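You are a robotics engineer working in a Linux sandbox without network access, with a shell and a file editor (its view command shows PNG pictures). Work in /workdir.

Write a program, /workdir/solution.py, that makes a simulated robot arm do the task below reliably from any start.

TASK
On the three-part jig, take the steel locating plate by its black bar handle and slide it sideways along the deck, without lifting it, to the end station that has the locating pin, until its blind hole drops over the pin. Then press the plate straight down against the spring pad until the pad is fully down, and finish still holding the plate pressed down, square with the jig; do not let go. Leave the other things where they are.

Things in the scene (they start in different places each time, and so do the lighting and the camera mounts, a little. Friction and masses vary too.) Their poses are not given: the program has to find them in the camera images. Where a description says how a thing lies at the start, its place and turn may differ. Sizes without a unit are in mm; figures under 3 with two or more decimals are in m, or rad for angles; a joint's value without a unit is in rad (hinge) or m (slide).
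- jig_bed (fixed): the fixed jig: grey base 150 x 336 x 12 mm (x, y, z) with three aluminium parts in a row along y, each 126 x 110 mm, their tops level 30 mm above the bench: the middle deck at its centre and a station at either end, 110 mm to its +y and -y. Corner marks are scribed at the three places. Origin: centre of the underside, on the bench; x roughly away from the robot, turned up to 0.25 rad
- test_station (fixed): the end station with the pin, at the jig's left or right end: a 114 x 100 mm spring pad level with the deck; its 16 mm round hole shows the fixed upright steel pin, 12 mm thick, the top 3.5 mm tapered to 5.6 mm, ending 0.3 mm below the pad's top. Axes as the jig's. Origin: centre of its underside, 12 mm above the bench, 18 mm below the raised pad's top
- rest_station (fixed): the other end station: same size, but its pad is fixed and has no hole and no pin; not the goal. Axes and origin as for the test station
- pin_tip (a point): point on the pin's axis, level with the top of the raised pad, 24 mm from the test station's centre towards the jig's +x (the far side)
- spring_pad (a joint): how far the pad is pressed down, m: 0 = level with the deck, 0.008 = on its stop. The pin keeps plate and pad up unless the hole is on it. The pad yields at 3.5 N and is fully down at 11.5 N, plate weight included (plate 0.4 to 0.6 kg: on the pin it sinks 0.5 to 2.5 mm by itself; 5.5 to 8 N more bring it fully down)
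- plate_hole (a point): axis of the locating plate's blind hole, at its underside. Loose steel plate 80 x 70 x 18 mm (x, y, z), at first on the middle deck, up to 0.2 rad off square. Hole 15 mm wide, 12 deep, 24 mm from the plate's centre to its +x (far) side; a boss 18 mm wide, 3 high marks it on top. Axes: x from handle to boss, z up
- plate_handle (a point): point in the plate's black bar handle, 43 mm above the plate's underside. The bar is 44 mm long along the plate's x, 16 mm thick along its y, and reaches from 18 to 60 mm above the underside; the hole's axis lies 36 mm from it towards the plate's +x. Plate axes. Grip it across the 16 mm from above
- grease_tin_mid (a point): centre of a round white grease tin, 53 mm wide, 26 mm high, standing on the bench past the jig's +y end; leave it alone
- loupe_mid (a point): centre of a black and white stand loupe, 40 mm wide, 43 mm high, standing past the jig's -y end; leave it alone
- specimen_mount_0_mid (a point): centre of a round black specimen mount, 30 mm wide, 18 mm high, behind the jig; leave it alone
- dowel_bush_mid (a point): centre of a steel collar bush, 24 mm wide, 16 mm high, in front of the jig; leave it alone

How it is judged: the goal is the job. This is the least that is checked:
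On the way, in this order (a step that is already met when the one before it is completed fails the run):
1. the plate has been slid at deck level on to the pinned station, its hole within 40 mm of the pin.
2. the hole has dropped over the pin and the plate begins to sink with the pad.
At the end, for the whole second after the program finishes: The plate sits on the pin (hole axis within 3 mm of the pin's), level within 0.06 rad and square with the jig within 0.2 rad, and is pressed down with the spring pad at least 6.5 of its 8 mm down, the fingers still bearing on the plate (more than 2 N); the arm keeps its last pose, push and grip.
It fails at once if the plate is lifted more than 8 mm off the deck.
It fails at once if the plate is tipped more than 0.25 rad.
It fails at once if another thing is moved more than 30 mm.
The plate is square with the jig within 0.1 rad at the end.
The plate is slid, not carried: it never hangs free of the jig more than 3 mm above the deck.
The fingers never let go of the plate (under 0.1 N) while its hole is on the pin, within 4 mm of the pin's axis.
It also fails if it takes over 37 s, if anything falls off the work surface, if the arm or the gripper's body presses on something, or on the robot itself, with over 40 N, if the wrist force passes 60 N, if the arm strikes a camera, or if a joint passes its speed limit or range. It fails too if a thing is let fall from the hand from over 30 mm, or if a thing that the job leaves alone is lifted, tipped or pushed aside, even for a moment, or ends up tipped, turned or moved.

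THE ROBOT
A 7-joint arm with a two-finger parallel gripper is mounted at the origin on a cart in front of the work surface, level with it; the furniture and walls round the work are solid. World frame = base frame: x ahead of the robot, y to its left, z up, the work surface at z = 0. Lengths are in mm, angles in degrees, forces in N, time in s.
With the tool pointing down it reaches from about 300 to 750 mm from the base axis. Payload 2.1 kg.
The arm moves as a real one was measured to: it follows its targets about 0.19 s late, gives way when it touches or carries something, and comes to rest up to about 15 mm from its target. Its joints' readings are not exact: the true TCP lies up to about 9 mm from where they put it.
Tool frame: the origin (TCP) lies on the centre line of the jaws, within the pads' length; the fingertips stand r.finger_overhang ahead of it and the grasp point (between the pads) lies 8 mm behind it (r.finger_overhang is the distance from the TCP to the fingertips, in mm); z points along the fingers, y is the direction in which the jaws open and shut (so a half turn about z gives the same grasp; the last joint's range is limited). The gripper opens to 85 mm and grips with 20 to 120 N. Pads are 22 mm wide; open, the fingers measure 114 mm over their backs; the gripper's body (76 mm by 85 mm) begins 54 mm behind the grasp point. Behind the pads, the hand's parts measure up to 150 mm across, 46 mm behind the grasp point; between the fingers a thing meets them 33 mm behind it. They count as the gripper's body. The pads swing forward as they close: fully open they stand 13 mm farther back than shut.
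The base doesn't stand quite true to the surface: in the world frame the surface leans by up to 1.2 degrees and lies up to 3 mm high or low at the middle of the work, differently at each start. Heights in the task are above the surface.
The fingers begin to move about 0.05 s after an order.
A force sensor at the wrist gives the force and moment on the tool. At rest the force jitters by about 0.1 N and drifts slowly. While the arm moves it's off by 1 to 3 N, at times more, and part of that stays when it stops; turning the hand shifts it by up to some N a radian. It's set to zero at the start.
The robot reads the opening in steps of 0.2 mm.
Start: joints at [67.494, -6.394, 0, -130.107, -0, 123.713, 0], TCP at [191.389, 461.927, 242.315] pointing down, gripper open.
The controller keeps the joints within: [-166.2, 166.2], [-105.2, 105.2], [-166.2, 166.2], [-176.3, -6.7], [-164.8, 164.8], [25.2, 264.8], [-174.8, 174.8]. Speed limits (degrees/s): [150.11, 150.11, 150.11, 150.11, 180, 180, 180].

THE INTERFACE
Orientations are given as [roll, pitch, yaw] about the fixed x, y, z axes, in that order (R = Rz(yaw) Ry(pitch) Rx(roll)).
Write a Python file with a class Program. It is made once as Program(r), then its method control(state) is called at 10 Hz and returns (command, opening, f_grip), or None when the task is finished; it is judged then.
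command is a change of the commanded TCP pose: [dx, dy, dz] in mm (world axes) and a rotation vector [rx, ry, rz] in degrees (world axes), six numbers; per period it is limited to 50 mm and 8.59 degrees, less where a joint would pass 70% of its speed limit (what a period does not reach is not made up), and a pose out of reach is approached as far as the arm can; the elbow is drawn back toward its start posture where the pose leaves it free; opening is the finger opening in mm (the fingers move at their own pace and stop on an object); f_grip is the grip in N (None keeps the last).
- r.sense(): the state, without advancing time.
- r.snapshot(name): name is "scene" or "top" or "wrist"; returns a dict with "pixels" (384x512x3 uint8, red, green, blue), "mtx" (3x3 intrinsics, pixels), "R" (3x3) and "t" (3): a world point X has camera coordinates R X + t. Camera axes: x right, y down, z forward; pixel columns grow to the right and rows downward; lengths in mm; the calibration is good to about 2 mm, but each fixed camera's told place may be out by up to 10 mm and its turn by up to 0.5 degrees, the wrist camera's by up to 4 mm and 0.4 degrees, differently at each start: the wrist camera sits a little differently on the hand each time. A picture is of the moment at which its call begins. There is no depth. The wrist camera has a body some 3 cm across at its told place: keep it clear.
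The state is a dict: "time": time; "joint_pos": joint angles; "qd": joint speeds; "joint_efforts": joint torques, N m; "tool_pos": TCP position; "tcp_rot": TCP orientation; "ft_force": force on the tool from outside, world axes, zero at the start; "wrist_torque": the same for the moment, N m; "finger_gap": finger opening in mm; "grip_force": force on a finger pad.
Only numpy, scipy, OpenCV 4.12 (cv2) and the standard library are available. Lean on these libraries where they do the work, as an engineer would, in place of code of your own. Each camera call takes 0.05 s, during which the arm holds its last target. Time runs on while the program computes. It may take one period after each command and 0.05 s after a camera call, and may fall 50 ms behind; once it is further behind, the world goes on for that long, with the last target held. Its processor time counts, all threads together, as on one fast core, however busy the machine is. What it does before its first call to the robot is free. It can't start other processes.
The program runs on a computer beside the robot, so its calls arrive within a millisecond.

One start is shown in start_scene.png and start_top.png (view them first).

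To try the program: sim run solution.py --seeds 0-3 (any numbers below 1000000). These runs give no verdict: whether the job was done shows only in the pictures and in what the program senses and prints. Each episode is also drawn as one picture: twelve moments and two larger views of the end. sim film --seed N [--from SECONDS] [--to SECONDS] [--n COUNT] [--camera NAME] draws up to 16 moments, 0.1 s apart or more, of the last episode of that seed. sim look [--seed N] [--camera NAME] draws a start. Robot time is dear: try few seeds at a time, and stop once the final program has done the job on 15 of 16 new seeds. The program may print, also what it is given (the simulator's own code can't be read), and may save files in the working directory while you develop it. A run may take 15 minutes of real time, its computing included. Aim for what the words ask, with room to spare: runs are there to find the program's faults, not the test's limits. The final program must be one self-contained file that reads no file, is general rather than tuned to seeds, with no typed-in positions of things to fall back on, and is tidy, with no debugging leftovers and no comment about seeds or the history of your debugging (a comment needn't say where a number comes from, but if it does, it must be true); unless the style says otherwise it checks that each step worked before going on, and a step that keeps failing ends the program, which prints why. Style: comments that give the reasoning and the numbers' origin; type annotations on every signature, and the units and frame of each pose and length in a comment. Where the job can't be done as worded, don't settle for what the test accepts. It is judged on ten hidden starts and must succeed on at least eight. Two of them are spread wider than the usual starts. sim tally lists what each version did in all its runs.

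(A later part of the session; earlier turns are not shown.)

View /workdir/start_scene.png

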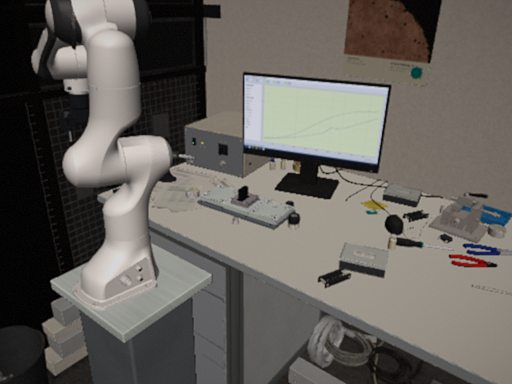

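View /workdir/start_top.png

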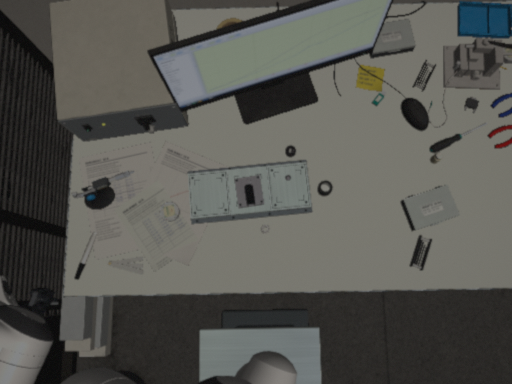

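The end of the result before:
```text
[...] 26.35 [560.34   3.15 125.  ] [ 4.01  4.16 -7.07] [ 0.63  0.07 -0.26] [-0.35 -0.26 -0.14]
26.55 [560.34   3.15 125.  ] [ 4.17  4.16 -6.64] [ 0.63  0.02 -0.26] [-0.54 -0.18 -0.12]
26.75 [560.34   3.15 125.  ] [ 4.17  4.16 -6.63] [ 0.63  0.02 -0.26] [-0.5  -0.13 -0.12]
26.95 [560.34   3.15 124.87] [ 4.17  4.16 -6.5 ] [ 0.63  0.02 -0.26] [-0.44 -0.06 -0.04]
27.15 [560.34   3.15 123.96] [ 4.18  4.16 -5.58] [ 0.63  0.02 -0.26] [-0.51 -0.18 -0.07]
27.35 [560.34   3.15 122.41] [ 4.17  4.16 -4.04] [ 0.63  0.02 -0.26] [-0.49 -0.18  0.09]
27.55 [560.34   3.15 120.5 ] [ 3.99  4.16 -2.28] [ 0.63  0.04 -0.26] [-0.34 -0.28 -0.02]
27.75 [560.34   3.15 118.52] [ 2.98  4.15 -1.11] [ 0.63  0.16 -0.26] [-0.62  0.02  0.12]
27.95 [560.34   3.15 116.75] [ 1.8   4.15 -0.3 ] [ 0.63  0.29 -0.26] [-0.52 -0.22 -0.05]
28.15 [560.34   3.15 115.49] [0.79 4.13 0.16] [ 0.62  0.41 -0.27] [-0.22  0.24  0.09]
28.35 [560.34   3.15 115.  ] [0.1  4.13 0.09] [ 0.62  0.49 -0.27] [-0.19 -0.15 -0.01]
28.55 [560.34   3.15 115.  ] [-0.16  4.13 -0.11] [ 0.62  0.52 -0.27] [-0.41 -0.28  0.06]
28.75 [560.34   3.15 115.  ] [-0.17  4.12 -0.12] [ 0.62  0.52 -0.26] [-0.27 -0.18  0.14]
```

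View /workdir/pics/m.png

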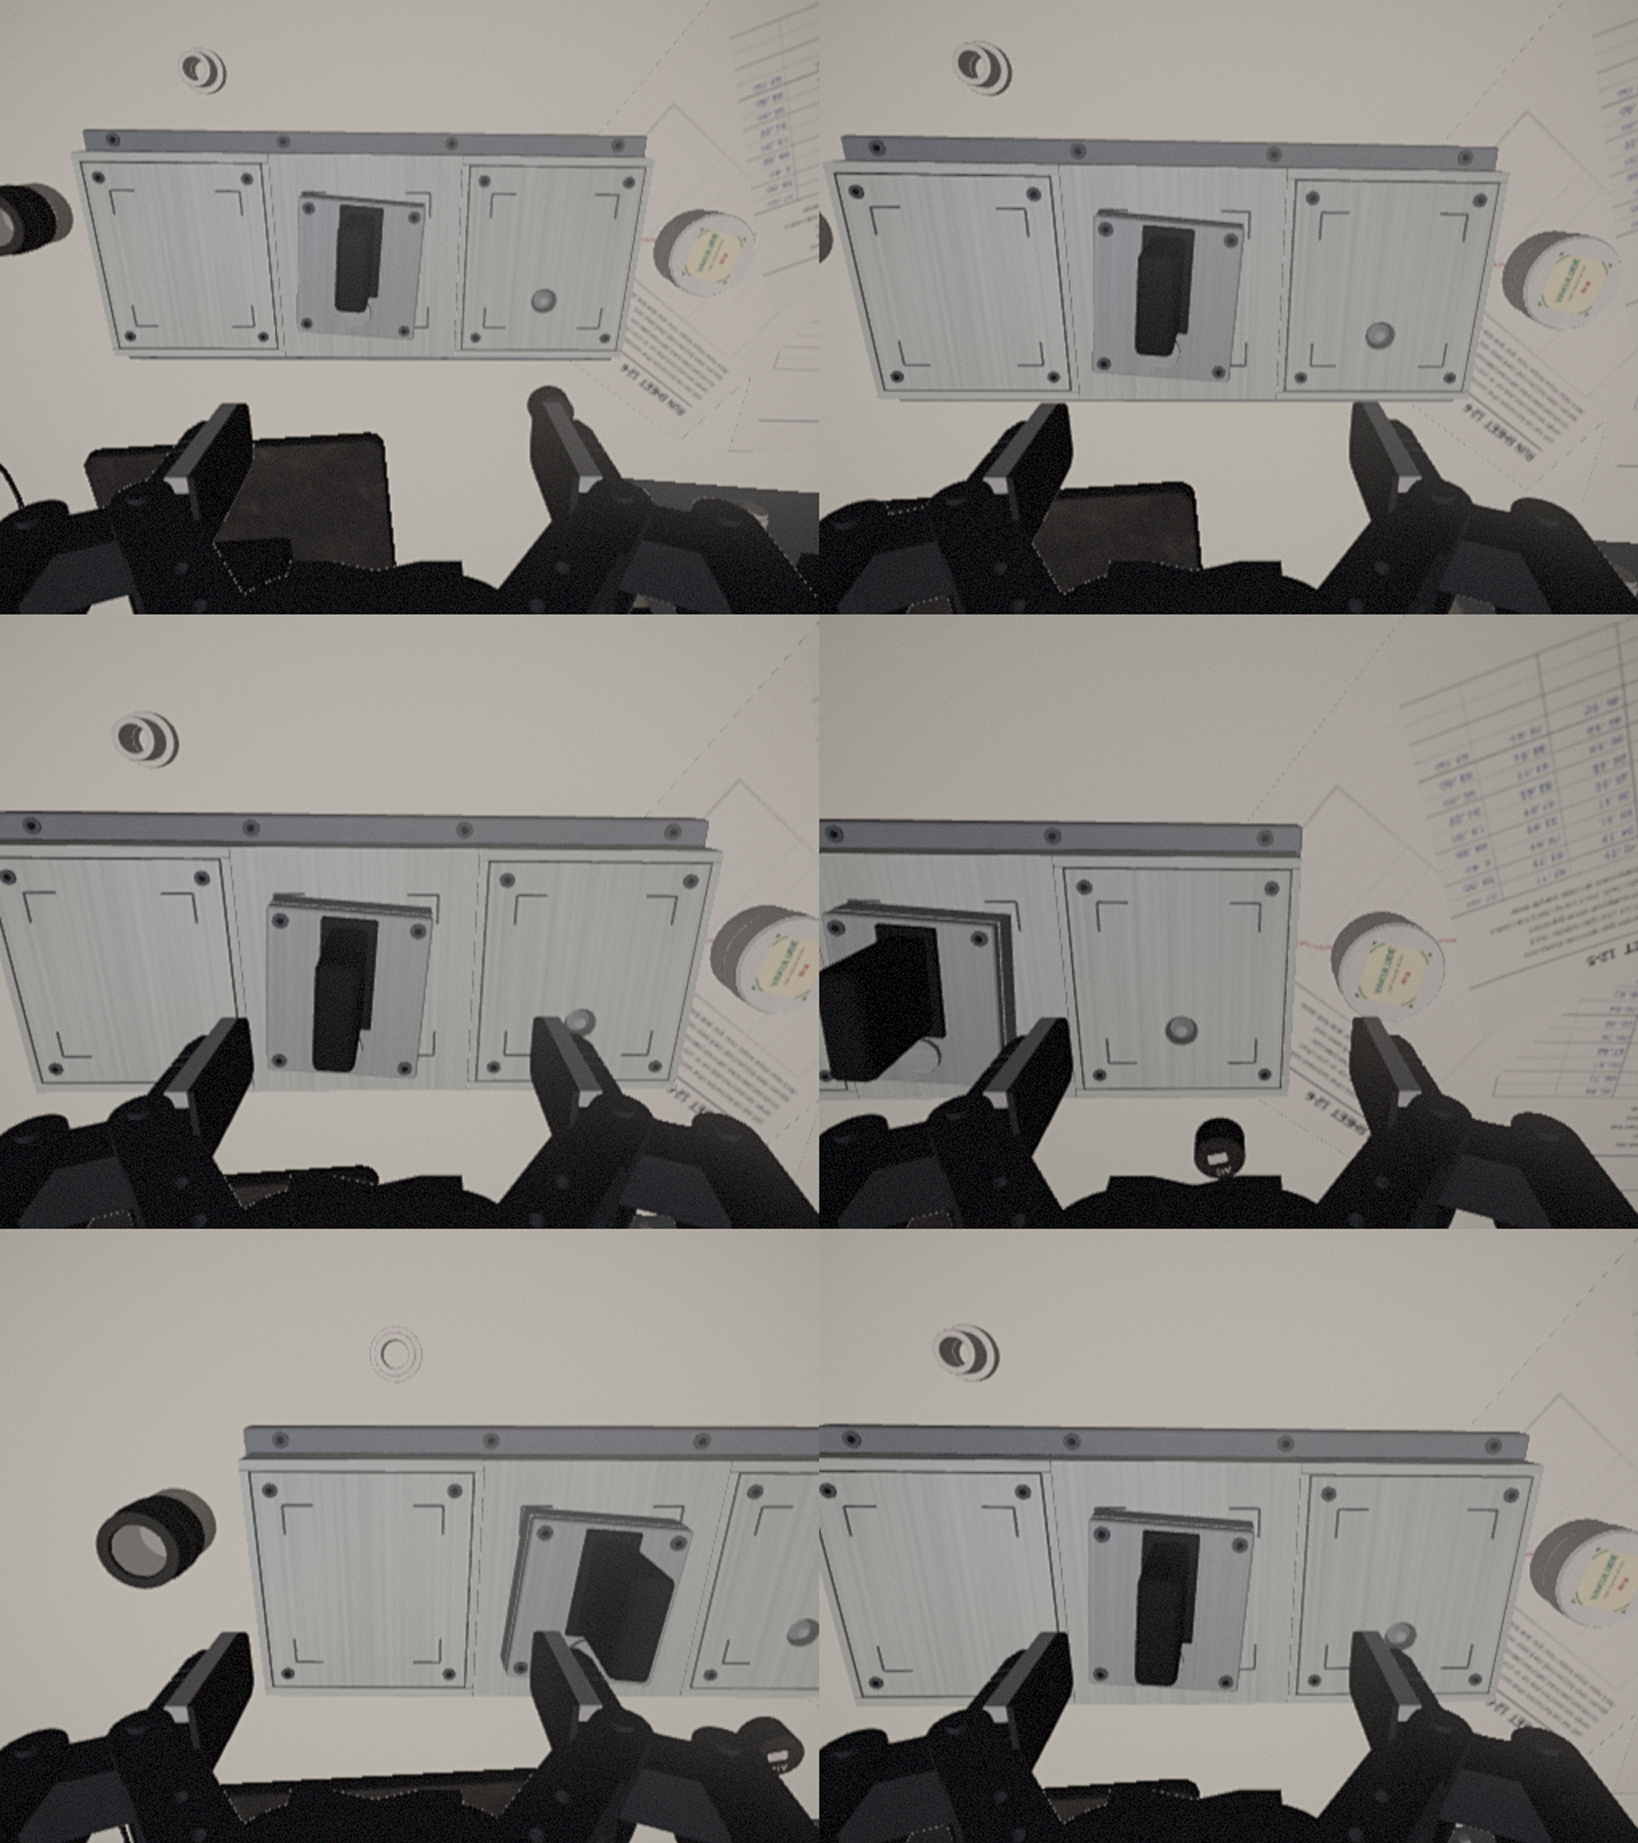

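```bash
cd /workdir; cat > dev/ba.py <<'E'
import cv2,numpy as np,pickle,glob
from scipy.optimize import least_squares
from scipy.spatial.transform import Rotation as Rot
np.set_printoptions(precision=2,suppress=True,linewidth=200)
log,sh=pickle.load(open(glob.glob('data/p1*')[0],'rb'))
sh=sh[1:]
# hand-picked seeds in mosaic coords
pts={0:dict(b0=(112,140),b1=(283,142),b2=(452,144),b3=(618,146),a0=(98,178),a1=(247,179),a2=(130,336),a3=(263,337),c0=(484,181),c1=(629,183),c2=(475,338),c3=(605,338),p0=(308,208),p1=(414,217),p2=(306,323),p3=(404,331),pin=(543,300)),
1:dict(b0=(877,148),b1=(1078,151),b2=(1274,154),b3=(1465,158),a0=(856,191),a1=(1034,194),a2=(897,376),a3=(1053,377),c0=(1312,198),c1=(1480,200),c2=(1300,378),c3=(1449,378),p0=(1105,229),p1=(1231,240),p2=(1103,364),p3=(1218,372),pin=(1380,335)),
2:dict(b0=(32,826),b1=(251,828),b2=(464,830),b3=(672,832),a1=(202,878),a2=(56,1069),c0=(507,880),c1=(690,881),c2=(493,1067),c3=(655,1067),p0=(280,920),p1=(418,931),p2=(279,1060),p3=(404,1069)),
3:dict(b1=(834,834),b2=(1052,835),b3=(1265,838),c0=(1084,887),c1=(1271,888),c2=(1099,1074),c3=(1264,1074),p0=(836,928),p1=(979,938),pin=(1181,1030)),
4:dict(b0=(280,1440),b1=(491,1441),b2=(702,1441),a0=(269,1490),a1=(454,1491),a2=(287,1673),a3=(449,1674),c0=(755,1491),c2=(710,1675),p0=(545,1532),p1=(678,1543),p2=(520,1668)),
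5:dict(b0=(852,1439),b1=(1071,1442),b2=(1285,1444),b3=(1494,1446),a1=(1023,1492),a2=(876,1682),c0=(1328,1494),c1=(1511,1495),c2=(1314,1680),c3=(1475,1680),p0=(1101,1534),p1=(1240,1545),p2=(1100,1674),p3=(1226,1682))}
obs=[]
for i,d in pts.items():
    g=cv2.cvtColor(sh[i][2]['pixels'],cv2.COLOR_RGB2GRAY).astype(np.float32)
    for n,(u,v) in d.items():
        u=(u+.5)/1.6-.5-512*(i%2);v=(v+.5)/1.6-.5-384*(i//2)
        r=12 if n=='pin' else 6
        for _ in range(4):
            P=cv2.getRectSubPix(g,(2*r+3,2*r+3),(u,v));Y,X=np.mgrid[-r-1:r+2,-r-1:r+2];D=np.hypot(X,Y)
            bg=np.median(P[(D>r-.5)&(D<r+1)]);w=np.clip(1-P/bg-.08,0,.12 if n=='pin' else .25)*(D<r)
            u+=(w*X).sum()/w.sum();v+=(w*Y).sum()/w.sum()
        obs.append((i,n,u,v))
K=sh[0][2]['mtx']
def model(q):
    ax,ay,bx,by0,by1,bz,px,py,pz,X,Y,th,pinx,piny=q[:14]
    M={}
    for k,(sx,sy) in enumerate([(-1,-1),(-1,1),(1,-1),(1,1)]):
        M['a%d'%k]=(sx*ax,-110+sy*ay,30);M['c%d'%k]=(sx*ax,110+sy*ay,30)
        M['p%d'%k]=(X+np.cos(th)*sx*px-np.sin(th)*sy*py,Y+np.sin(th)*sx*px+np.cos(th)*sy*py,pz)
    for k,y in enumerate([-by1,-by0,by0,by1]):M['b%d'%k]=(-bx,y,bz)
    M['pin']=(pinx,piny,30);return M
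def res(q):
    M=model(q);o=[]
    for i,n,u,v in obs:
        c=q[15+6*i:21+6*i];x=Rot.from_rotvec(c[:3]).apply(M[n])+c[3:];x=x[:2]/x[2];x=x*(1+q[14]*(x@x))
        o+=[K[0,0]*x[0]+K[0,2]-u,K[1,1]*x[1]+K[1,2]-v]
    return np.array(o)
Rj=Rot.from_euler('z',.24).as_matrix();tj=np.array([572,6,0])
q=[49,42,69,50,150,12,32,27,48,0,0,0,24,110,0]
for s in sh:q+=list(Rot.from_matrix(s[2]['R']@Rj).as_rotvec())+list(s[2]['R']@tj+s[2]['t'])
r=least_squares(res,q,x_scale='jac');print(r.x[:14],'k1 %.4f'%r.x[14],np.std(r.fun),abs(r.fun).max())
for i,s in enumerate(sh):
    c=r.x[15+6*i:21+6*i];R=s[2]['R'];t=s[2]['t'];Rt=Rot.from_euler('xyz',s[1]['tcp_rot'],degrees=True)
    print(R.T@(c[3:]-t),Rot.from_matrix(R.T@Rot.from_rotvec(c[:3]).as_matrix()).as_euler('xyz',degrees=True),'cam in tool',Rt.inv().apply(-R.T@t-s[1]['tool_pos']),(Rt.inv()*Rot.from_matrix(R.T)).as_euler('xyz',degrees=True))
cv2.imwrite('pics/m.png',cv2.resize(sh[3][2]['pixels'][100:384,0:380,::-1],None,fx=4,fy=4,interpolation=cv2.INTER_CUBIC))
E
python3 dev/ba.py
```

View /workdir/pics/m.png

```text
[ 49.02  41.98  69.01  50.02 149.96  11.9   34.01  29.    48.     0.91  -4.07  -0.08  23.71 109.81] k1 0.0010 0.04707681392358616 0.14963326299303503
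[585.79 -14.73  -1.31] [-0.95  0.71 13.08] cam in tool [ -79.82   -4.68 -131.18] [-17.98  -0.02 -90.04]
[585.33 -13.47  -1.64] [-0.85  0.73 13.16] cam in tool [ -79.83   -4.68 -131.19] [-17.98  -0.02 -90.04]
[584.8  -12.09  -1.63] [-0.75  0.73 13.24] cam in tool [ -79.82   -4.68 -131.18] [-17.97  -0.02 -90.04]
[586.92 -10.61  -0.26] [-0.57  0.58 13.26] cam in tool [ -79.82   -4.68 -131.18] [-17.98  -0.02 -90.03]
[582.6  -13.02  -3.37] [-0.87  0.88 13.21] cam in tool [ -79.82   -4.68 -131.18] [-17.98  -0.02 -90.04]
[584.79 -11.92  -1.79] [-0.73  0.68 13.23] cam in tool [ -79.82   -4.68 -131.18] [-17.98  -0.02 -90.04]
```

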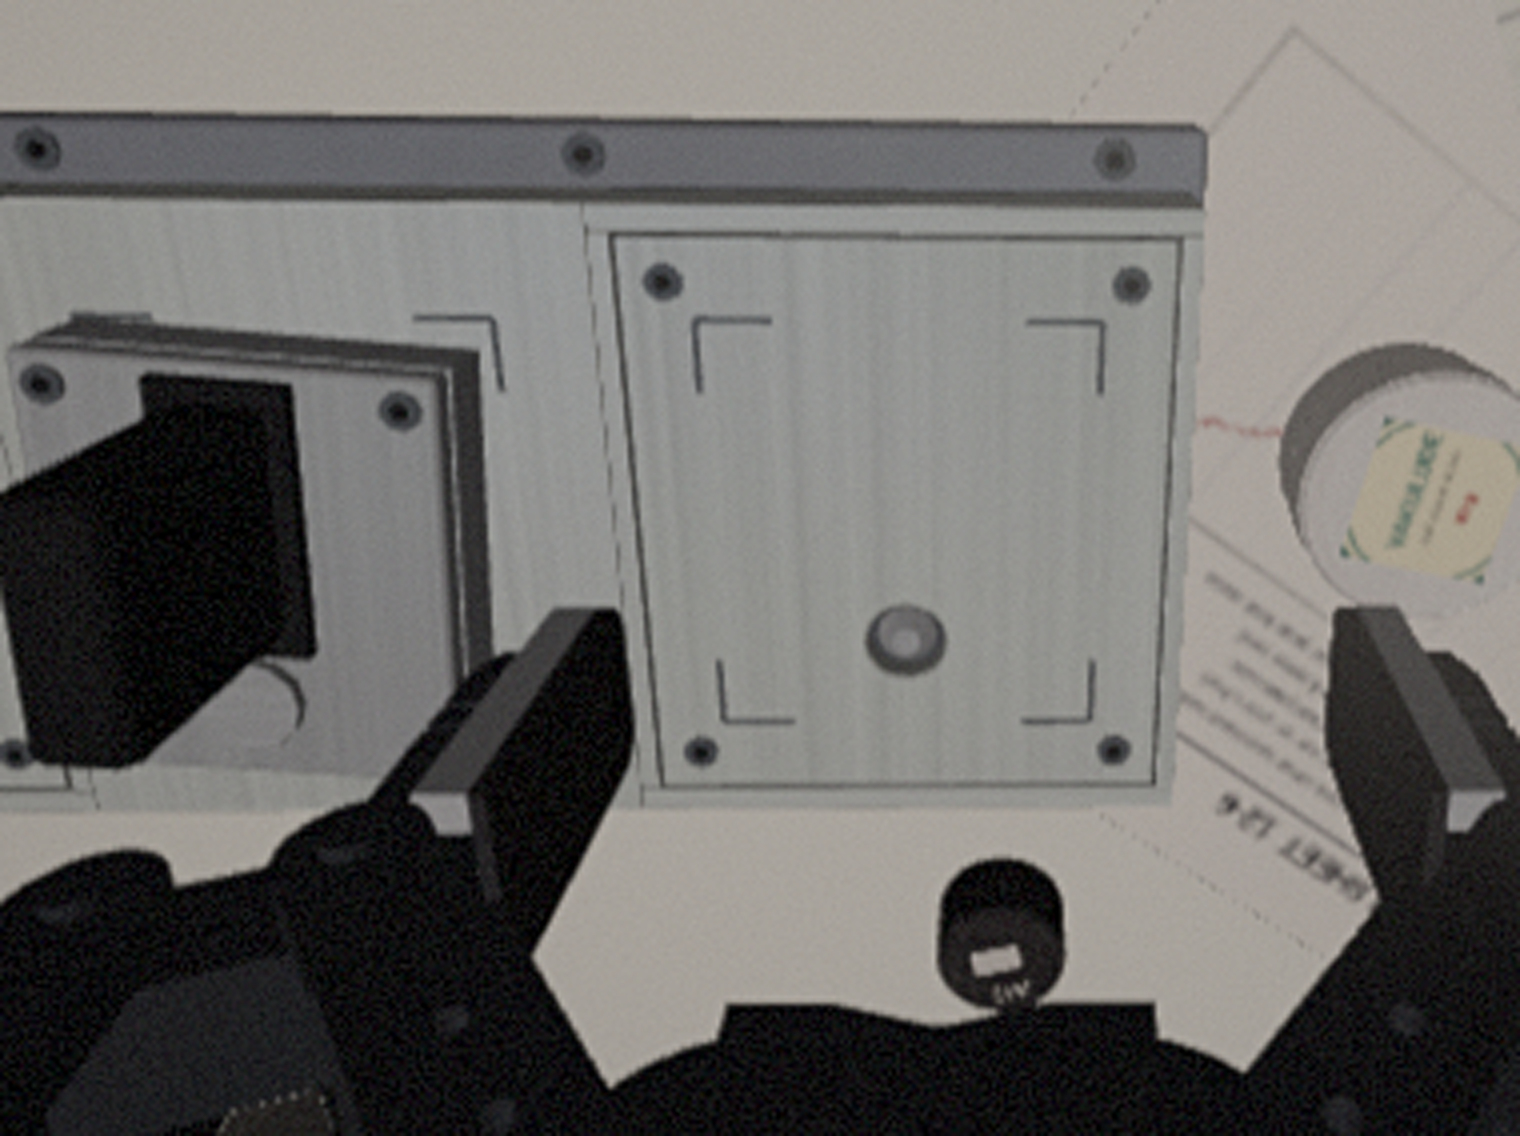

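```bash
cd /workdir; cat > solution.py <<'E'
"""Slide the locating plate along the jig on to its pin, and press it down.

The top camera finds the jig roughly.  From then on the wrist camera follows the
screw heads of the jig and of the plate in one picture, so the hole is steered to
the pin without trusting the arm's readings or the cameras' told places.  While
the plate is held, its height is left to the deck and only the push is controlled.

Units: mm, rad, N, s, unless a comment says otherwise.
A pose is a 4 x 4 matrix from a thing's frame to the frame named in its comment.
  world: the base frame, as the arm's joint readings give it
  jig:   the task's jig axes, origin in the middle of the deck's top (deck: z = 0)
  plate: the task's plate axes, origin in the middle of its underside
  tool:  the task's tool frame, origin at the TCP
"""
from typing import Any, Callable, Generator, Optional

import cv2
import numpy as np
from scipy.optimize import least_squares
from scipy.spatial.transform import Rotation

Array = np.ndarray
Order = tuple[Array, float, float]  # pose change (mm, degrees, world), opening mm, grip N
Step = Generator[Order, None, None]

# Sizes from the task's description, mm.
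DECK_HEIGHT = 30.0                         # above the bench
STATION_Y = 110.0                          # either station's centre, jig frame
PIN_X = 24.0                               # pin from the station's centre, along jig x
HOLE = np.array([24.0, 0.0, 0.0, 1.0])     # plate frame, homogeneous
HANDLE_X = -12.0                           # plate frame: 36 short of the hole
HANDLE_TOP = 60.0                          # plate frame
HANDLE_WIDTH = 16.0
PAD_TRAVEL = 8.0

# Screw heads, mm, measured by bundle adjustment of six wrist pictures.
CORNERS = np.array([[-1, -1, 1], [-1, 1, 1], [1, -1, 1], [1, 1, 1]], float)
PAD_SCREWS = np.vstack([CORNERS * [49, 42, 0] + [0, y, 0] for y in (-STATION_Y, STATION_Y)])
BASE_SCREWS = np.array([[-69, y, -18] for y in (-150, -50, 50, 150)], float)  # near row
JIG_SCREWS = np.vstack([PAD_SCREWS, BASE_SCREWS])  # jig frame
PLATE_SCREWS = CORNERS * [34, 29, 18]              # plate frame

# TCP places, mm.  From SURVEY (jig frame) the whole jig shows clear of the fingers.
SURVEY = (5.0, 0.0, 170.0)
# Plate frame: the fingertips stay 9 above the plate, clear of the handle's foot
# even with the wrist camera 4 out, and the pads cover the bar's upper 33.
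GRASP_TIP_Z = 27.0
HOVER_TIP_Z = HANDLE_TOP + 15.0

WIDE_OPEN = 85.0      # mm: keeps the fingers out of the survey picture
APPROACH_OPEN = 50.0  # mm: 17 of room on each side of the bar
GRIP = 80.0           # N: carries the press by friction several times over

# Pushes, N, down on the plate, over and above its 4 to 6 N of weight.
SLIDE_PUSH = 1.5   # keeps it on the deck without sinking the pad ahead of the pin
SEAT_PUSH = 4.0    # sinks even the lightest plate visibly, once it is on the pin
PRESS_PUSH = 17.0  # twice the 8 that the pad needs at most
SIDE_LIMIT = 15.0  # N sideways: far more than sliding friction, so something blocks

LAG = 0.19           # s, the arm behind its target (task's figure)
PERIOD = 0.1         # s
POSE_GAIN = 2.2      # 1/s, integral gain against joint friction; stable with LAG
PUSH_GAIN = 1.8      # mm/s of target travel per N of push error
TRIM_LIMIT = 25.0    # mm: the arm rests up to 15 from its target
TURN_LIMIT = 0.07    # rad, the same bound on the turn's correction
DEADLINE = 35.5      # s, just inside the 37 allowed
TRIES = 3


class Failure(Exception):
    """A step that cannot be completed; the text says why."""


def pose(xyz: Any = (0, 0, 0), yaw: float = 0.0) -> Array:
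    """Level pose at xyz (mm), turned by yaw (rad) about z."""
    c, s = np.cos(yaw), np.sin(yaw)
    return np.array([[c, -s, 0, xyz[0]], [s, c, 0, xyz[1]], [0, 0, 1, xyz[2]], [0, 0, 0, 1]])


def pointing_down(xyz: Any) -> Array:
    """Tool pose at xyz (mm) in a level frame: fingers down, jaws along its y."""
    return pose(xyz) @ np.diag([1.0, -1.0, -1.0, 1.0])


def yaw_of(frame: Array) -> float:
    """Heading of a pose's x axis, rad."""
    return float(np.arctan2(frame[1, 0], frame[0, 0]))


def carry(frame: Array, points: Array) -> Array:
    """Points (..., 3), mm, from a pose's own frame to its parent frame."""
    return points @ frame[:3, :3].T + frame[:3, 3]


def offset(goal: Array, frame: Array) -> Array:
    """Shift (mm) and rotation vector (rad) from frame to goal, in their parent's axes."""
    turn = Rotation.from_matrix(goal[:3, :3] @ frame[:3, :3].T).as_rotvec()
    return np.r_[goal[:3, 3] - frame[:3, 3], turn]


def nudged(frame: Array, change: Array) -> Array:
    """The pose moved by a shift (mm) and a rotation vector (rad), as offset() gives."""
    moved = frame.copy()
    moved[:3, :3] = cv2.Rodrigues(change[3:6])[0] @ frame[:3, :3]
    moved[:3, 3] += change[:3]
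    return moved


def between(start: Array, end: Array, share: float) -> Array:
    """Pose a share (0 to 1) of the way from start to end."""
    return nudged(start, share * offset(end, start))


def ease(share: float) -> float:
    """Share of a path at a share of its time: starts and ends at rest."""
    s = min(max(share, 0.0), 1.0)
    return s * s * (3 - 2 * s)


def blobs(image: Array, small: float, large: float) -> Array:
    """Band-pass between two scales (pixels): positive on dark marks."""
    return cv2.GaussianBlur(image, (0, 0), large) - cv2.GaussianBlur(image, (0, 0), small)


def grid(half_x: float, half_y: float, pitch: float) -> tuple[Array, Array]:
    """x and y (mm) of a centred raster: rows run along x, columns along y."""
    nx, ny = round(half_x / pitch), round(half_y / pitch)
    x, y = np.mgrid[-nx:nx + 1, -ny:ny + 1] * pitch
    return x, y


class Picture:
    """A grey camera picture with its projection from the world frame."""

    def __init__(self, shot: dict[str, Any]) -> None:
        self.grey = cv2.cvtColor(shot["pixels"], cv2.COLOR_RGB2GRAY).astype(np.float32)
        self.camera = np.asarray(shot["mtx"]) @ np.column_stack([shot["R"], shot["t"]])

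    def project(self, frame: Array, points: Array) -> Array:
        """Pixels (..., 2) of points (mm) given in a frame whose pose is in the world."""
        rays = carry(self.camera @ frame, points)
        return rays[..., :2] / rays[..., 2:]

    def flatten(self, frame: Array, half_x: float, half_y: float, pitch: float) -> Array:
        """The xy plane of a frame (pose in the world), resampled on grid()'s raster."""
        nx, ny = round(half_x / pitch), round(half_y / pitch)
        raster = pitch * np.array([[0, 1, -nx], [1, 0, -ny], [0, 0, 0], [0, 0, 1 / pitch]])
        return cv2.warpPerspective(
            self.grey, self.camera @ frame @ raster, (2 * ny + 1, 2 * nx + 1),
            flags=cv2.INTER_LINEAR | cv2.WARP_INVERSE_MAP, borderMode=cv2.BORDER_REPLICATE)


def rough_jig_poses(top: Picture) -> list[Array]:
    """Likely jig poses in the world, best first, from the top camera.

    The mark sought is the pair of dark strips of base that show along the deck's
    long sides.  The whole of the bench that the arm can work on is searched.
    """
    pitch = 3.0                                      # mm, about one pixel
    area = pose((525.0, 0.0, DECK_HEIGHT))           # world: mid-reach, at deck height
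    half_x, half_y = 330.0, 540.0                    # mm: the reach plus half a jig
    flat = np.log(top.flatten(area, half_x, half_y, pitch) + 10)
    # Clipped, so that black clutter counts for no more than the grey strips.
    marks = np.clip(blobs(flat, 1, 4), -0.08, 0.08)
    x, y = grid(126, 198, pitch)
    yaws = np.arange(-0.4, 0.41, 0.04)
    scores = []
    for yaw in yaws:
        u, v = np.cos(yaw) * x + np.sin(yaw) * y, np.cos(yaw) * y - np.sin(yaw) * x
        # The camera leans forward: the near strip looks wider than the far one.
        strips = (abs(v) < 168) & (abs(u) > 63) & (u > -79) & (u < 72)
        template = blobs(-strips.astype(np.float32), 1, 4)
        scores.append(cv2.matchTemplate(marks, template / np.linalg.norm(template), cv2.TM_CCORR))
    best, best_yaw = np.max(scores, axis=0), yaws[np.argmax(scores, axis=0)]
    xs, ys = grid(half_x - 126, half_y - 198, pitch)
    found = []
    for _ in range(TRIES):
        at = np.unravel_index(np.argmax(best), best.shape)
        found.append(area @ pose((xs[at], ys[at], 0), best_yaw[at]))
        best[np.hypot(xs - xs[at], ys - ys[at]) < 60] = -np.inf
    return found


def search_screws(picture: Picture, frame: Array, screws: Array, reach: float,
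                  yaws: Array) -> Array:
    """Level pose, in frame, that lays a screw pattern best on the picture's dark dots.

    frame is a pose in the world; screws and reach (the largest shift tried) are in mm.
    """
    dots = np.clip(blobs(np.log(picture.grey + 10), 1.5, 3.5), 0, 0.15)
    dots = cv2.GaussianBlur(dots, (0, 0), 1.0)
    x, y = grid(reach, reach, 2.0)
    shifts = np.column_stack([x.ravel(), y.ravel(), np.zeros(x.size)])
    scores = []
    for yaw in yaws:
        points = carry(pose(yaw=yaw), screws) + shifts[:, None]
        pixels = picture.project(frame, points).astype(np.float32)
        # The root favours many dots matched over a few strong marks.
        scores.append(np.sqrt(cv2.remap(dots, pixels, None, cv2.INTER_LINEAR)).sum(axis=1))
    turn, shift = np.unravel_index(np.argmax(scores), np.shape(scores))
    return pose(shifts[shift], yaws[turn])


SCREW_PITCH = 0.4  # mm per cell of the raster on which a screw head is matched
_RADIUS = np.hypot(*grid(4.4, 4.4, SCREW_PITCH))
# As the wrist pictures show it: a grey head about 7 mm wide round a black socket.
SCREW_LOOK = cv2.GaussianBlur(-np.float32(_RADIUS < 3.5) - np.float32(_RADIUS < 1.8), (0, 0), 1.3)


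def find_screws(picture: Picture, frame: Array, screws: Array) -> tuple[Array, Array]:
    """Indices and pixels of the screws (mm, in frame) seen within 4 mm of where expected."""
    seen, pixels = [], []
    limits = np.array(picture.grey.shape[::-1]) - 8
    for index, screw in enumerate(screws):
        spot = frame @ pose(screw)
        patch = picture.flatten(spot, 8.4, 8.4, SCREW_PITCH)
        match = cv2.matchTemplate(patch, SCREW_LOOK, cv2.TM_CCOEFF_NORMED)
        _, score, _, (col, row) = cv2.minMaxLoc(match)
        last = len(match) - 1
        if score < 0.8 or not (0 < row < last and 0 < col < last):
            continue  # hidden, or partly so
        shift = np.zeros(3)
        for axis, at, (a, b, c) in ((0, row, match[row - 1:row + 2, col]),
                                    (1, col, match[row, col - 1:col + 2])):
            shift[axis] = SCREW_PITCH * (at - last / 2 + (a - c) / (2 * (a - 2 * b + c) - 1e-9))
        pixel = picture.project(spot, shift)
        if np.all(pixel > 8) and np.all(pixel < limits):
            seen.append(index)
            pixels.append(pixel)
    return np.array(seen, int), np.reshape(pixels, (-1, 2))


def hole_contrast(picture: Picture, spot: Array) -> float:
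    """How much a 16 mm disc at spot (pose in the world) differs from its surround."""
    patch = picture.flatten(spot, 14, 14, 1.0)
    radius = np.hypot(*grid(14, 14, 1.0))
    surround = np.median(patch[(radius > 10) & (radius < 14)])
    return float(np.mean(abs(patch[radius < 8] - surround)) / (surround + 1))


class Scene:
    """Where the jig, the spring pad and the plate are, from their screw heads."""

    def __init__(self, picture: Picture, rough: Array) -> None:
        """Measure everything in a survey picture; rough is the jig's pose in the world."""
        # 50 mm covers the top camera's errors and the arm's together.
        self.jig = rough @ search_screws(picture, rough, JIG_SCREWS, 50,
                                         np.arange(-0.08, 0.081, 0.01))  # pose in the world
        self.plate = pose()  # pose in the jig frame
        self.pad = 0.0       # mm that the spring pad is down
        self.side = 0.0      # +1 or -1: the jig's end with the pin
        self.surveyed = self.jig
        for _ in range(2):
            self.fit(picture, turn_doubt=0.03)
        self.surveyed = self.jig
        self.plate = search_screws(picture, self.jig, PLATE_SCREWS, 32,
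                                   np.arange(-0.39, 0.391, 0.03))
        jig_count, plate_count = self.fit(picture)
        if jig_count < 8 or plate_count < 3:
            raise Failure(f"only {jig_count} screws of the jig and {plate_count} of the plate seen")
        right, left = (hole_contrast(picture, self.jig @ pose((PIN_X, y, 0)))
                       for y in (-STATION_Y, STATION_Y))
        if max(left, right) < 2 * min(left, right):
            raise Failure("cannot tell which station has the pin")
        self.side = 1.0 if left > right else -1.0

    def fit(self, picture: Picture, turn_doubt: float = 0.004) -> tuple[int, int]:
        """Refit to a picture; returns how many screws of jig and of plate agree.

        Close up only a few screws show, nearly in a row, so the jig's turn is held
        to the surveyed one within turn_doubt (rad), and the plate is taken as level.
        """
        sinks = np.outer((JIG_SCREWS[:, 2] == 0) & (JIG_SCREWS[:, 1] * self.side > 0), [0, 0, -1])
        on_jig, jig_pixels = find_screws(picture, self.jig, JIG_SCREWS + self.pad * sinks)
        on_plate, plate_pixels = find_screws(picture, self.jig @ self.plate, PLATE_SCREWS)
        # Unknowns: jig shift and turn, pad depth, plate x, y, z and yaw.
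        expected = np.r_[self.jig[:3, 3] - self.surveyed[:3, 3], 0, 0, 0,
                         self.pad, self.plate[:3, 3], yaw_of(self.plate)]
        doubt = np.r_[[5.0] * 3, [turn_doubt] * 3, [3.0] * 4, 0.05]
        pixel_noise = 0.15

        def misses(q: Array) -> Array:
            points = np.vstack([(JIG_SCREWS + q[6] * sinks)[on_jig],
                                carry(pose(q[7:10], q[10]), PLATE_SCREWS[on_plate])])
            return (picture.project(nudged(self.surveyed, q[:6]), points)
                    - np.vstack([jig_pixels, plate_pixels]))

        def residuals(q: Array) -> Array:
            return np.r_[misses(q).ravel() / pixel_noise, (q - expected) / doubt]

        q = least_squares(residuals, expected, x_scale=doubt, method="lm").x
        q = least_squares(residuals, q, x_scale=doubt, loss="soft_l1", f_scale=2, max_nfev=8).x
        self.jig, self.pad, self.plate = nudged(self.surveyed, q[:6]), q[6], pose(q[7:10], q[10])
        agree = np.linalg.norm(misses(q), axis=1) < 1.0  # pixels
        return int(agree[:len(on_jig)].sum()), int(agree[len(on_jig):].sum())

    def seated(self) -> Array:
        """The plate's goal pose in the jig frame, at deck level."""
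        return pose((PIN_X - HOLE[0], self.side * STATION_Y, 0))

    def hole_miss(self) -> float:
        """Distance between the hole's axis and the pin's, mm."""
        return float(np.linalg.norm(((self.plate - self.seated()) @ HOLE)[:2]))


class Program:
    """The job as a chain of generators, each yielding one order per control period."""

    def __init__(self, r: Any) -> None:
        self.r = r
        self.state: dict[str, Any] = {}
        self.scene: Scene                       # set by survey()
        self.tool = np.eye(4)                   # measured TCP pose in the world
        self.target: Optional[Array] = None     # commanded TCP pose in the world
        self.trim = np.zeros(6)                 # added to targets: mm and rad, world axes
        self.hold: Optional[Array] = None       # the gripped plate's pose in the tool frame
        self.force_zero = np.zeros(3)           # N, world axes, taken with the hand free
        self.opening = WIDE_OPEN
        self.dt = PERIOD                        # s, length of the last cycle
        self.last_seen = 0.0                    # s, time of the last usable wrist picture
        self.job = self.run()

    def control(self, state: dict[str, Any]) -> Optional[Order]:
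        if self.state:
            self.dt = min(state["time"] - self.state["time"], 2 * PERIOD)
        self.state = state
        self.tool = pose(state["tool_pos"])
        self.tool[:3, :3] = Rotation.from_euler("xyz", state["tcp_rot"], degrees=True).as_matrix()
        if self.target is None:
            self.target = self.tool
        try:
            if state["time"] > DEADLINE:
                raise Failure("out of time")
            return next(self.job, None)
        except Failure as why:
            print(f"Stopped at {state['time']:.1f} s: {why}")
            return None

    # ---- sensing

    def force(self) -> Array:
        """Force on the tool, N, jig axes: +z when the hand pushes down."""
        return self.scene.jig[:3, :3].T @ (self.state["ft_force"] - self.force_zero)

    def tool_in_jig(self) -> Array:
        """The TCP's pose in the jig frame."""
        return np.linalg.inv(self.scene.jig) @ self.tool

    def tilt(self) -> float:
        """Angle between the fingers and the deck's normal, rad."""
        return float(np.arccos(min(-self.tool_in_jig()[2, 2], 1.0)))

    def gripping(self) -> bool:
        """Whether the fingers are closed hard on something as thick as the handle."""
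        return (abs(self.state["finger_gap"] - HANDLE_WIDTH) < 3
                and self.state["grip_force"] > GRIP / 4)

    def look(self) -> None:
        """Update the scene from a wrist picture; a held plate is expected to follow the hand."""
        scene = self.scene
        if self.hold is not None:
            carried = self.tool_in_jig() @ self.hold
            scene.plate = pose(carried[:3, 3], yaw_of(carried))
        jig_count, plate_count = scene.fit(Picture(self.r.snapshot("wrist")))
        if jig_count >= 3 and plate_count >= 2:
            self.last_seen = self.state["time"]
            if self.hold is not None:
                self.hold = np.linalg.inv(self.tool_in_jig()) @ scene.plate
        elif self.state["time"] - self.last_seen > 2.5:
            raise Failure("lost sight of the screws of the jig or the plate")

    # ---- moving

    def order(self, target: Array) -> Order:
        """The order that takes the commanded TCP pose to target (pose in the world)."""
        change = offset(target, self.target)
        change *= min(1.0, 40 / (np.linalg.norm(change[:3]) + 1e-9),    # inside the 50 mm
                      0.12 / (np.linalg.norm(change[3:]) + 1e-9))       # and 0.15 rad limits
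        self.target = nudged(self.target, change)
        return np.r_[change[:3], np.degrees(change[3:])], self.opening, GRIP

    def travel(self, goal: Array) -> Step:
        """Move through free space to goal (TCP pose in the world), and come to rest."""
        start = self.target
        change = offset(goal, start)
        # Means of 240 mm/s and 0.7 rad/s leave the joints far below their limits.
        duration = max(np.linalg.norm(change[:3]) / 240, np.linalg.norm(change[3:]) / 0.7, 0.8)
        for tick in range(1, round((duration + 3 * LAG) / PERIOD) + 1):
            yield self.order(between(start, goal, ease(tick * PERIOD / duration)))
        self.trim[:] = 0

    def steer(self, path: Callable[[float], Array], duration: float, patience: float,
              done: Callable[[], bool], push: Optional[float] = None) -> Generator[Order, None, bool]:
        """Follow a path by eye until done() holds twice running; False if it does not.

        path gives the TCP's pose in the jig frame for shares from 0 to 1, run in
        duration s; patience is the further time allowed, s.  Joint friction leaves the
        arm several mm off, so the error is integrated into the trim.  With a push (N)
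        given, the trim along the deck's normal regulates that force instead of height.
        """
        began, streak = self.state["time"], 0
        while True:
            self.look()
            jig, force = self.scene.jig, self.force()
            elapsed = self.state["time"] - began
            streak = streak + 1 if elapsed >= duration and done() else 0
            if streak >= 2:
                return True
            if push is not None and not self.gripping():
                raise Failure("the handle slipped from the fingers")
            blocked = np.linalg.norm(force if push is None else force[:2]) > SIDE_LIMIT
            if blocked or elapsed > duration + patience:
                return False
            error = offset(jig @ path(ease((elapsed - LAG) / duration)), self.tool)
            rate = POSE_GAIN * error
            if push is not None:
                up = jig[:3, 2]
                rate[:3] += up * (PUSH_GAIN * np.clip(force[2] - push, -6, 10) - rate[:3] @ up)
            # The soft arm needs its target far below the plate to press.
            bound = np.r_[TRIM_LIMIT, TRIM_LIMIT, 2.5 * TRIM_LIMIT, [TURN_LIMIT] * 3]
            self.trim = np.clip(self.trim + rate * self.dt, -bound, bound)
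            yield self.order(nudged(jig @ path(ease((elapsed + PERIOD) / duration)), self.trim))

    def move_hand(self, start: Array, goal: Array, duration: float,
                  tolerance: float) -> Generator[Order, None, bool]:
        """Move the empty hand between TCP poses in the jig frame, to within tolerance mm."""
        def arrived() -> bool:
            error = offset(goal, self.tool_in_jig())
            return np.linalg.norm(error[:3]) < tolerance and np.linalg.norm(error[3:]) < 0.015
        return (yield from self.steer(lambda s: between(start, goal, s), duration, 2.5, arrived))

    def move_plate(self, start: Array, goal: Array, duration: float, patience: float,
                   done: Callable[[], bool], push: float) -> Generator[Order, None, bool]:
        """Move the held plate between its poses in the jig frame, pushing down with push N."""
        def path(share: float) -> Array:
            # The hand stays upright, at the height where it gripped, and takes its place
            # and heading from the latest sight of how the plate sits in it.
            hand = np.linalg.inv(self.hold)
            place = (hand[0, 3], hand[1, 3], self.grip_height)
            return between(start, goal, share) @ pose(place, yaw_of(hand)) @ pointing_down((0, 0, 0))
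        return (yield from self.steer(path, duration, patience, done, push))

    # ---- the job

    def run(self) -> Step:
        yield from self.survey()
        yield from self.grasp()
        yield from self.slide_on_to_pin()
        yield from self.press()

    def survey(self) -> Step:
        """Find the jig from above, then measure it, the plate and the pin's side close up."""
        problem = ""
        for rough in rough_jig_poses(Picture(self.r.snapshot("top"))):
            yield from self.travel(rough @ pointing_down(SURVEY))
            try:
                self.scene = Scene(Picture(self.r.snapshot("wrist")), rough)
            except Failure as why:
                problem = str(why)
                continue
            self.last_seen = self.state["time"]
            return
        raise Failure(f"the jig was not found: {problem}")

    def over_handle(self, tip_z: float) -> Array:
        """TCP pose in the jig frame with the fingertips tip_z mm above the deck at the handle."""
        plate = self.scene.plate
        on_deck = pose((plate[0, 3], plate[1, 3], 0), yaw_of(plate))
        return on_deck @ pointing_down((HANDLE_X, 0, tip_z + self.r.finger_overhang))

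    def grasp(self) -> Step:
        """Come down astride the handle and close on it."""
        for _ in range(TRIES):
            self.opening = APPROACH_OPEN
            self.force_zero = self.state["ft_force"]
            hover = self.over_handle(HOVER_TIP_Z)
            if not (yield from self.move_hand(self.tool_in_jig(), hover, 1.5, 4.0)):
                continue
            if not (yield from self.move_hand(hover, self.over_handle(GRASP_TIP_Z), 1.5, 2.0)):
                continue
            self.force_zero = self.state["ft_force"]
            # Closing gently lets the first finger slide the plate to the middle, not tip it.
            for opening in np.r_[np.linspace(30, 10, 6), np.zeros(8)]:
                self.opening = float(opening)
                yield self.order(self.target)
                if opening == 0 and self.gripping():
                    break
            if self.gripping():
                self.find_plate_in_hand()
                return
        raise Failure("could not grip the handle")

    def find_plate_in_hand(self) -> None:
        """Start following the gripped plate, which the fingers have centred and squared."""
        self.hold = np.linalg.inv(self.tool_in_jig()) @ self.scene.plate
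        self.grip_height = float(self.tool_in_jig()[2, 3])
        self.look()

    def slide_on_to_pin(self) -> Step:
        """Slide and square the plate until its hole is over the pin, and see it sink."""
        scene = self.scene
        goal = scene.seated()

        def centred() -> bool:
            # 1.5 mm is the play between hole and pin; the taper catches up to 4.7.
            return scene.hole_miss() < 1.5 and abs(yaw_of(scene.plate)) < 0.03

        def sunk() -> bool:
            # Off the hole the pin stops the plate 0.3 mm down.
            return scene.pad > 1.5 and scene.plate[2, 3] < -1.5 and scene.hole_miss() < 3

        for _ in range(TRIES):
            start = pose((scene.plate[0, 3], scene.plate[1, 3], 0), yaw_of(scene.plate))
            duration = max(np.linalg.norm(offset(goal, start)[:3]) / 25, 0.5)  # mean 25 mm/s
            yield from self.move_plate(start, goal, duration, 2.0, centred, SLIDE_PUSH)
            if scene.hole_miss() < 3.5 and (
                    yield from self.move_plate(goal, goal, PERIOD, 3.0, sunk, SEAT_PUSH)):
                return
        raise Failure(f"the hole did not drop over the pin ({scene.hole_miss():.1f} mm off)")

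    def press(self) -> Step:
        """Press until the pad is seen on its stop; the arm then keeps that target and grip."""
        scene = self.scene
        goal = scene.seated()

        def pressed() -> bool:
            return (scene.pad > PAD_TRAVEL - 0.6 and self.force()[2] > PRESS_PUSH - 2.5
                    and scene.hole_miss() < 2.2 and abs(yaw_of(scene.plate)) < 0.04
                    and self.tilt() < 0.03)

        for _ in range(TRIES):
            if (yield from self.move_plate(goal, goal, PERIOD, 5.0, pressed, PRESS_PUSH)):
                print(f"Pressed: pad {scene.pad:.1f} mm down with {self.force()[2]:.0f} N, hole "
                      f"{scene.hole_miss():.1f} mm off the pin, {yaw_of(scene.plate):.3f} rad off square")
                return
        raise Failure(f"the pad is only {scene.pad:.1f} mm down with {self.force()[2]:.0f} N")
E
cat > dev/wrap.py <<'E'

import pickle as _pk, time as _tm
_P=Program
class _R:
    def __init__(s,r,shots): s.r=r;s.shots=shots;s.finger_overhang=r.finger_overhang
    def sense(s): return s.r.sense()
    def snapshot(s,n):
        t=s.r.sense()['time'];d=s.r.snapshot(n);s.shots.append((t,n,d));return d
_fit=Scene.fit
def _f(s,*a,**k):
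    s.cnt=_fit(s,*a,**k);return s.cnt
Scene.fit=_f
class Program(_P):
    def __init__(s,r):
        s.shots=[];s.log=[];_P.__init__(s,_R(r,s.shots))
    def control(s,st):
        t0=_tm.process_time();c=_P.control(s,st)
        g=s.job;ph=[]
        while g is not None and g.gi_frame is not None:
            ph.append(g.gi_code.co_name+(':%d'%g.gi_frame.f_lineno if len(ph)==1 else ''));g=g.gi_yieldfrom
        d=dict(st=st,cpu=_tm.process_time()-t0,ph=ph[1] if len(ph)>1 else 'end',trim=s.trim.copy(),target=s.target.copy())
        if hasattr(s,'scene'): d.update(jig=s.scene.jig.copy(),plate=s.scene.plate.copy(),pad=s.scene.pad,side=s.scene.side,cnt=s.scene.cnt,F=s.force(),tj=s.tool_in_jig(),miss=s.scene.hole_miss(),hold=s.hold)
        s.log.append(d)
        if c is None:
            n='data/run_%d.pkl'%(_tm.time()*1000%1e9);_pk.dump((s.log,s.shots),open(n,'wb'));print(n)
        return c
E
cat > dev/show.py <<'E'
import sys,pickle,numpy as np
from scipy.spatial.transform import Rotation as Rot
np.set_printoptions(precision=1,suppress=True,linewidth=250,floatmode='fixed',sign=' ')
log,sh=pickle.load(open(sys.argv[1],'rb'));k=int(sys.argv[2]) if len(sys.argv)>2 else 1
for d in log[::k]+log[-1:]:
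    if 'jig' not in d: continue
    p=d['plate'];e=Rot.from_matrix(d['tj'][:3,:3]@np.diag([1,-1,-1])).as_euler('xyz',degrees=True)
    print('%5.2f %-19s'%(d['st']['time'],d['ph']),'%2d'%(d['cpu']*1e3),d['cnt'],'tcp',d['tj'][:3,3],e,'pl',p[:3,3],'%.1f'%np.degrees(np.arctan2(p[1,0],p[0,0])),'pad %.1f'%d['pad'],'F',d['F'],'tr',d['trim'][:3],np.degrees(d['trim'][3:]),'g %.1f %.0f'%(d['st']['finger_gap'],d['st']['grip_force']))
E
for s in $(seq 10 33); do sim look --seed $s --camera top >/dev/null; done
cat > dev/off.py <<'E'
import sys;sys.path.insert(0,'.')
from solution import *
import pickle,glob,time
np.set_printoptions(precision=2,suppress=True,linewidth=200)
log,sh=pickle.load(open(glob.glob('data/p1*')[0],'rb'))
t=time.process_time();r=rough_jig_poses(Picture(sh[0][2]));print(time.process_time()-t,[(x[:2,3],yaw_of(x)) for x in r])
t=time.process_time();S=Scene(Picture(sh[1][2]),r[0]);print(time.process_time()-t,S.jig,S.plate,S.side)
print([hole_contrast(Picture(sh[1][2]),S.jig@pose((24,y,0))) for y in (-110,110)])
for s in sh[1:]:
    t=time.process_time();print(S.fit(Picture(s[2])),S.jig[:3,3],S.plate[:3,3],yaw_of(S.plate),S.pad,time.process_time()-t)
ims=[]
for f in sorted(glob.glob('pics/look_*.png')):
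    if f.endswith('_9.png'):continue
    im=cv2.imread(f);s=dict(sh[0][2]);s['pixels']=im[...,::-1].copy();P=Picture(s);r=rough_jig_poses(P)
    im=cv2.convertScaleAbs(im,alpha=1.5)
    cv2.polylines(im,[P.project(r[0],CORNERS[[0,1,3,2]]*[75,168,0]).round().astype(np.int32)],True,(0,0,255))
    ims.append(im[110:290,100:400])
cv2.imwrite('pics/m.png',np.vstack([np.hstack(ims[i:i+4]) for i in range(0,32,4)]))
E
python3 dev/off.py
```

View /workdir/pics/m.png

```text
0.06097531899999997 [(array([570.,  15.]), 0.23999999999999966), (array([585., -48.]), 0.23999999999999966), (array([555.,  75.]), 0.23999999999999966)]
0.13767304400000002 [[  0.97  -0.23   0.01 586.04]
 [  0.23   0.97   0.02 -14.15]
 [ -0.01  -0.02   1.    28.83]
 [  0.     0.     0.     1.  ]] [[ 1.    0.08  0.    0.89]
 [-0.08  1.    0.   -4.09]
 [ 0.    0.    1.    0.07]
 [ 0.    0.    0.    1.  ]] 1.0
[0.011410427279770374, 0.2787739336490631]
(12, 4) [586.03 -14.15  28.78] [ 0.88 -4.09  0.15] -0.07850713594493439 -0.14927927638155764 0.019974657000000118
(12, 4) [585.58 -12.94  28.51] [ 0.9  -4.06  0.07] -0.07842279736409306 -0.03314198461817018 0.02125505499999991
(10, 4) [585.06 -11.6   28.53] [ 0.92 -4.09 -0.  ] -0.07822780025172747 -0.03410151684270037 0.020764905999999916
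(7, 2) [587.12 -10.27  29.87] [ 0.92 -4.21  0.03] -0.07955874668777974 -0.33592847397467407 0.01924284399999987
(0, 0) [587.12 -10.27  29.87] [ 0.92 -4.21  0.03] -0.07955874668777974 -0.33592847397467407 0.010879392000000099
(10, 4) [585.03 -11.44  28.42] [ 0.92 -4.11 -0.08] -0.0786930990112286 0.05348175176186458 0.019079838000000127
```

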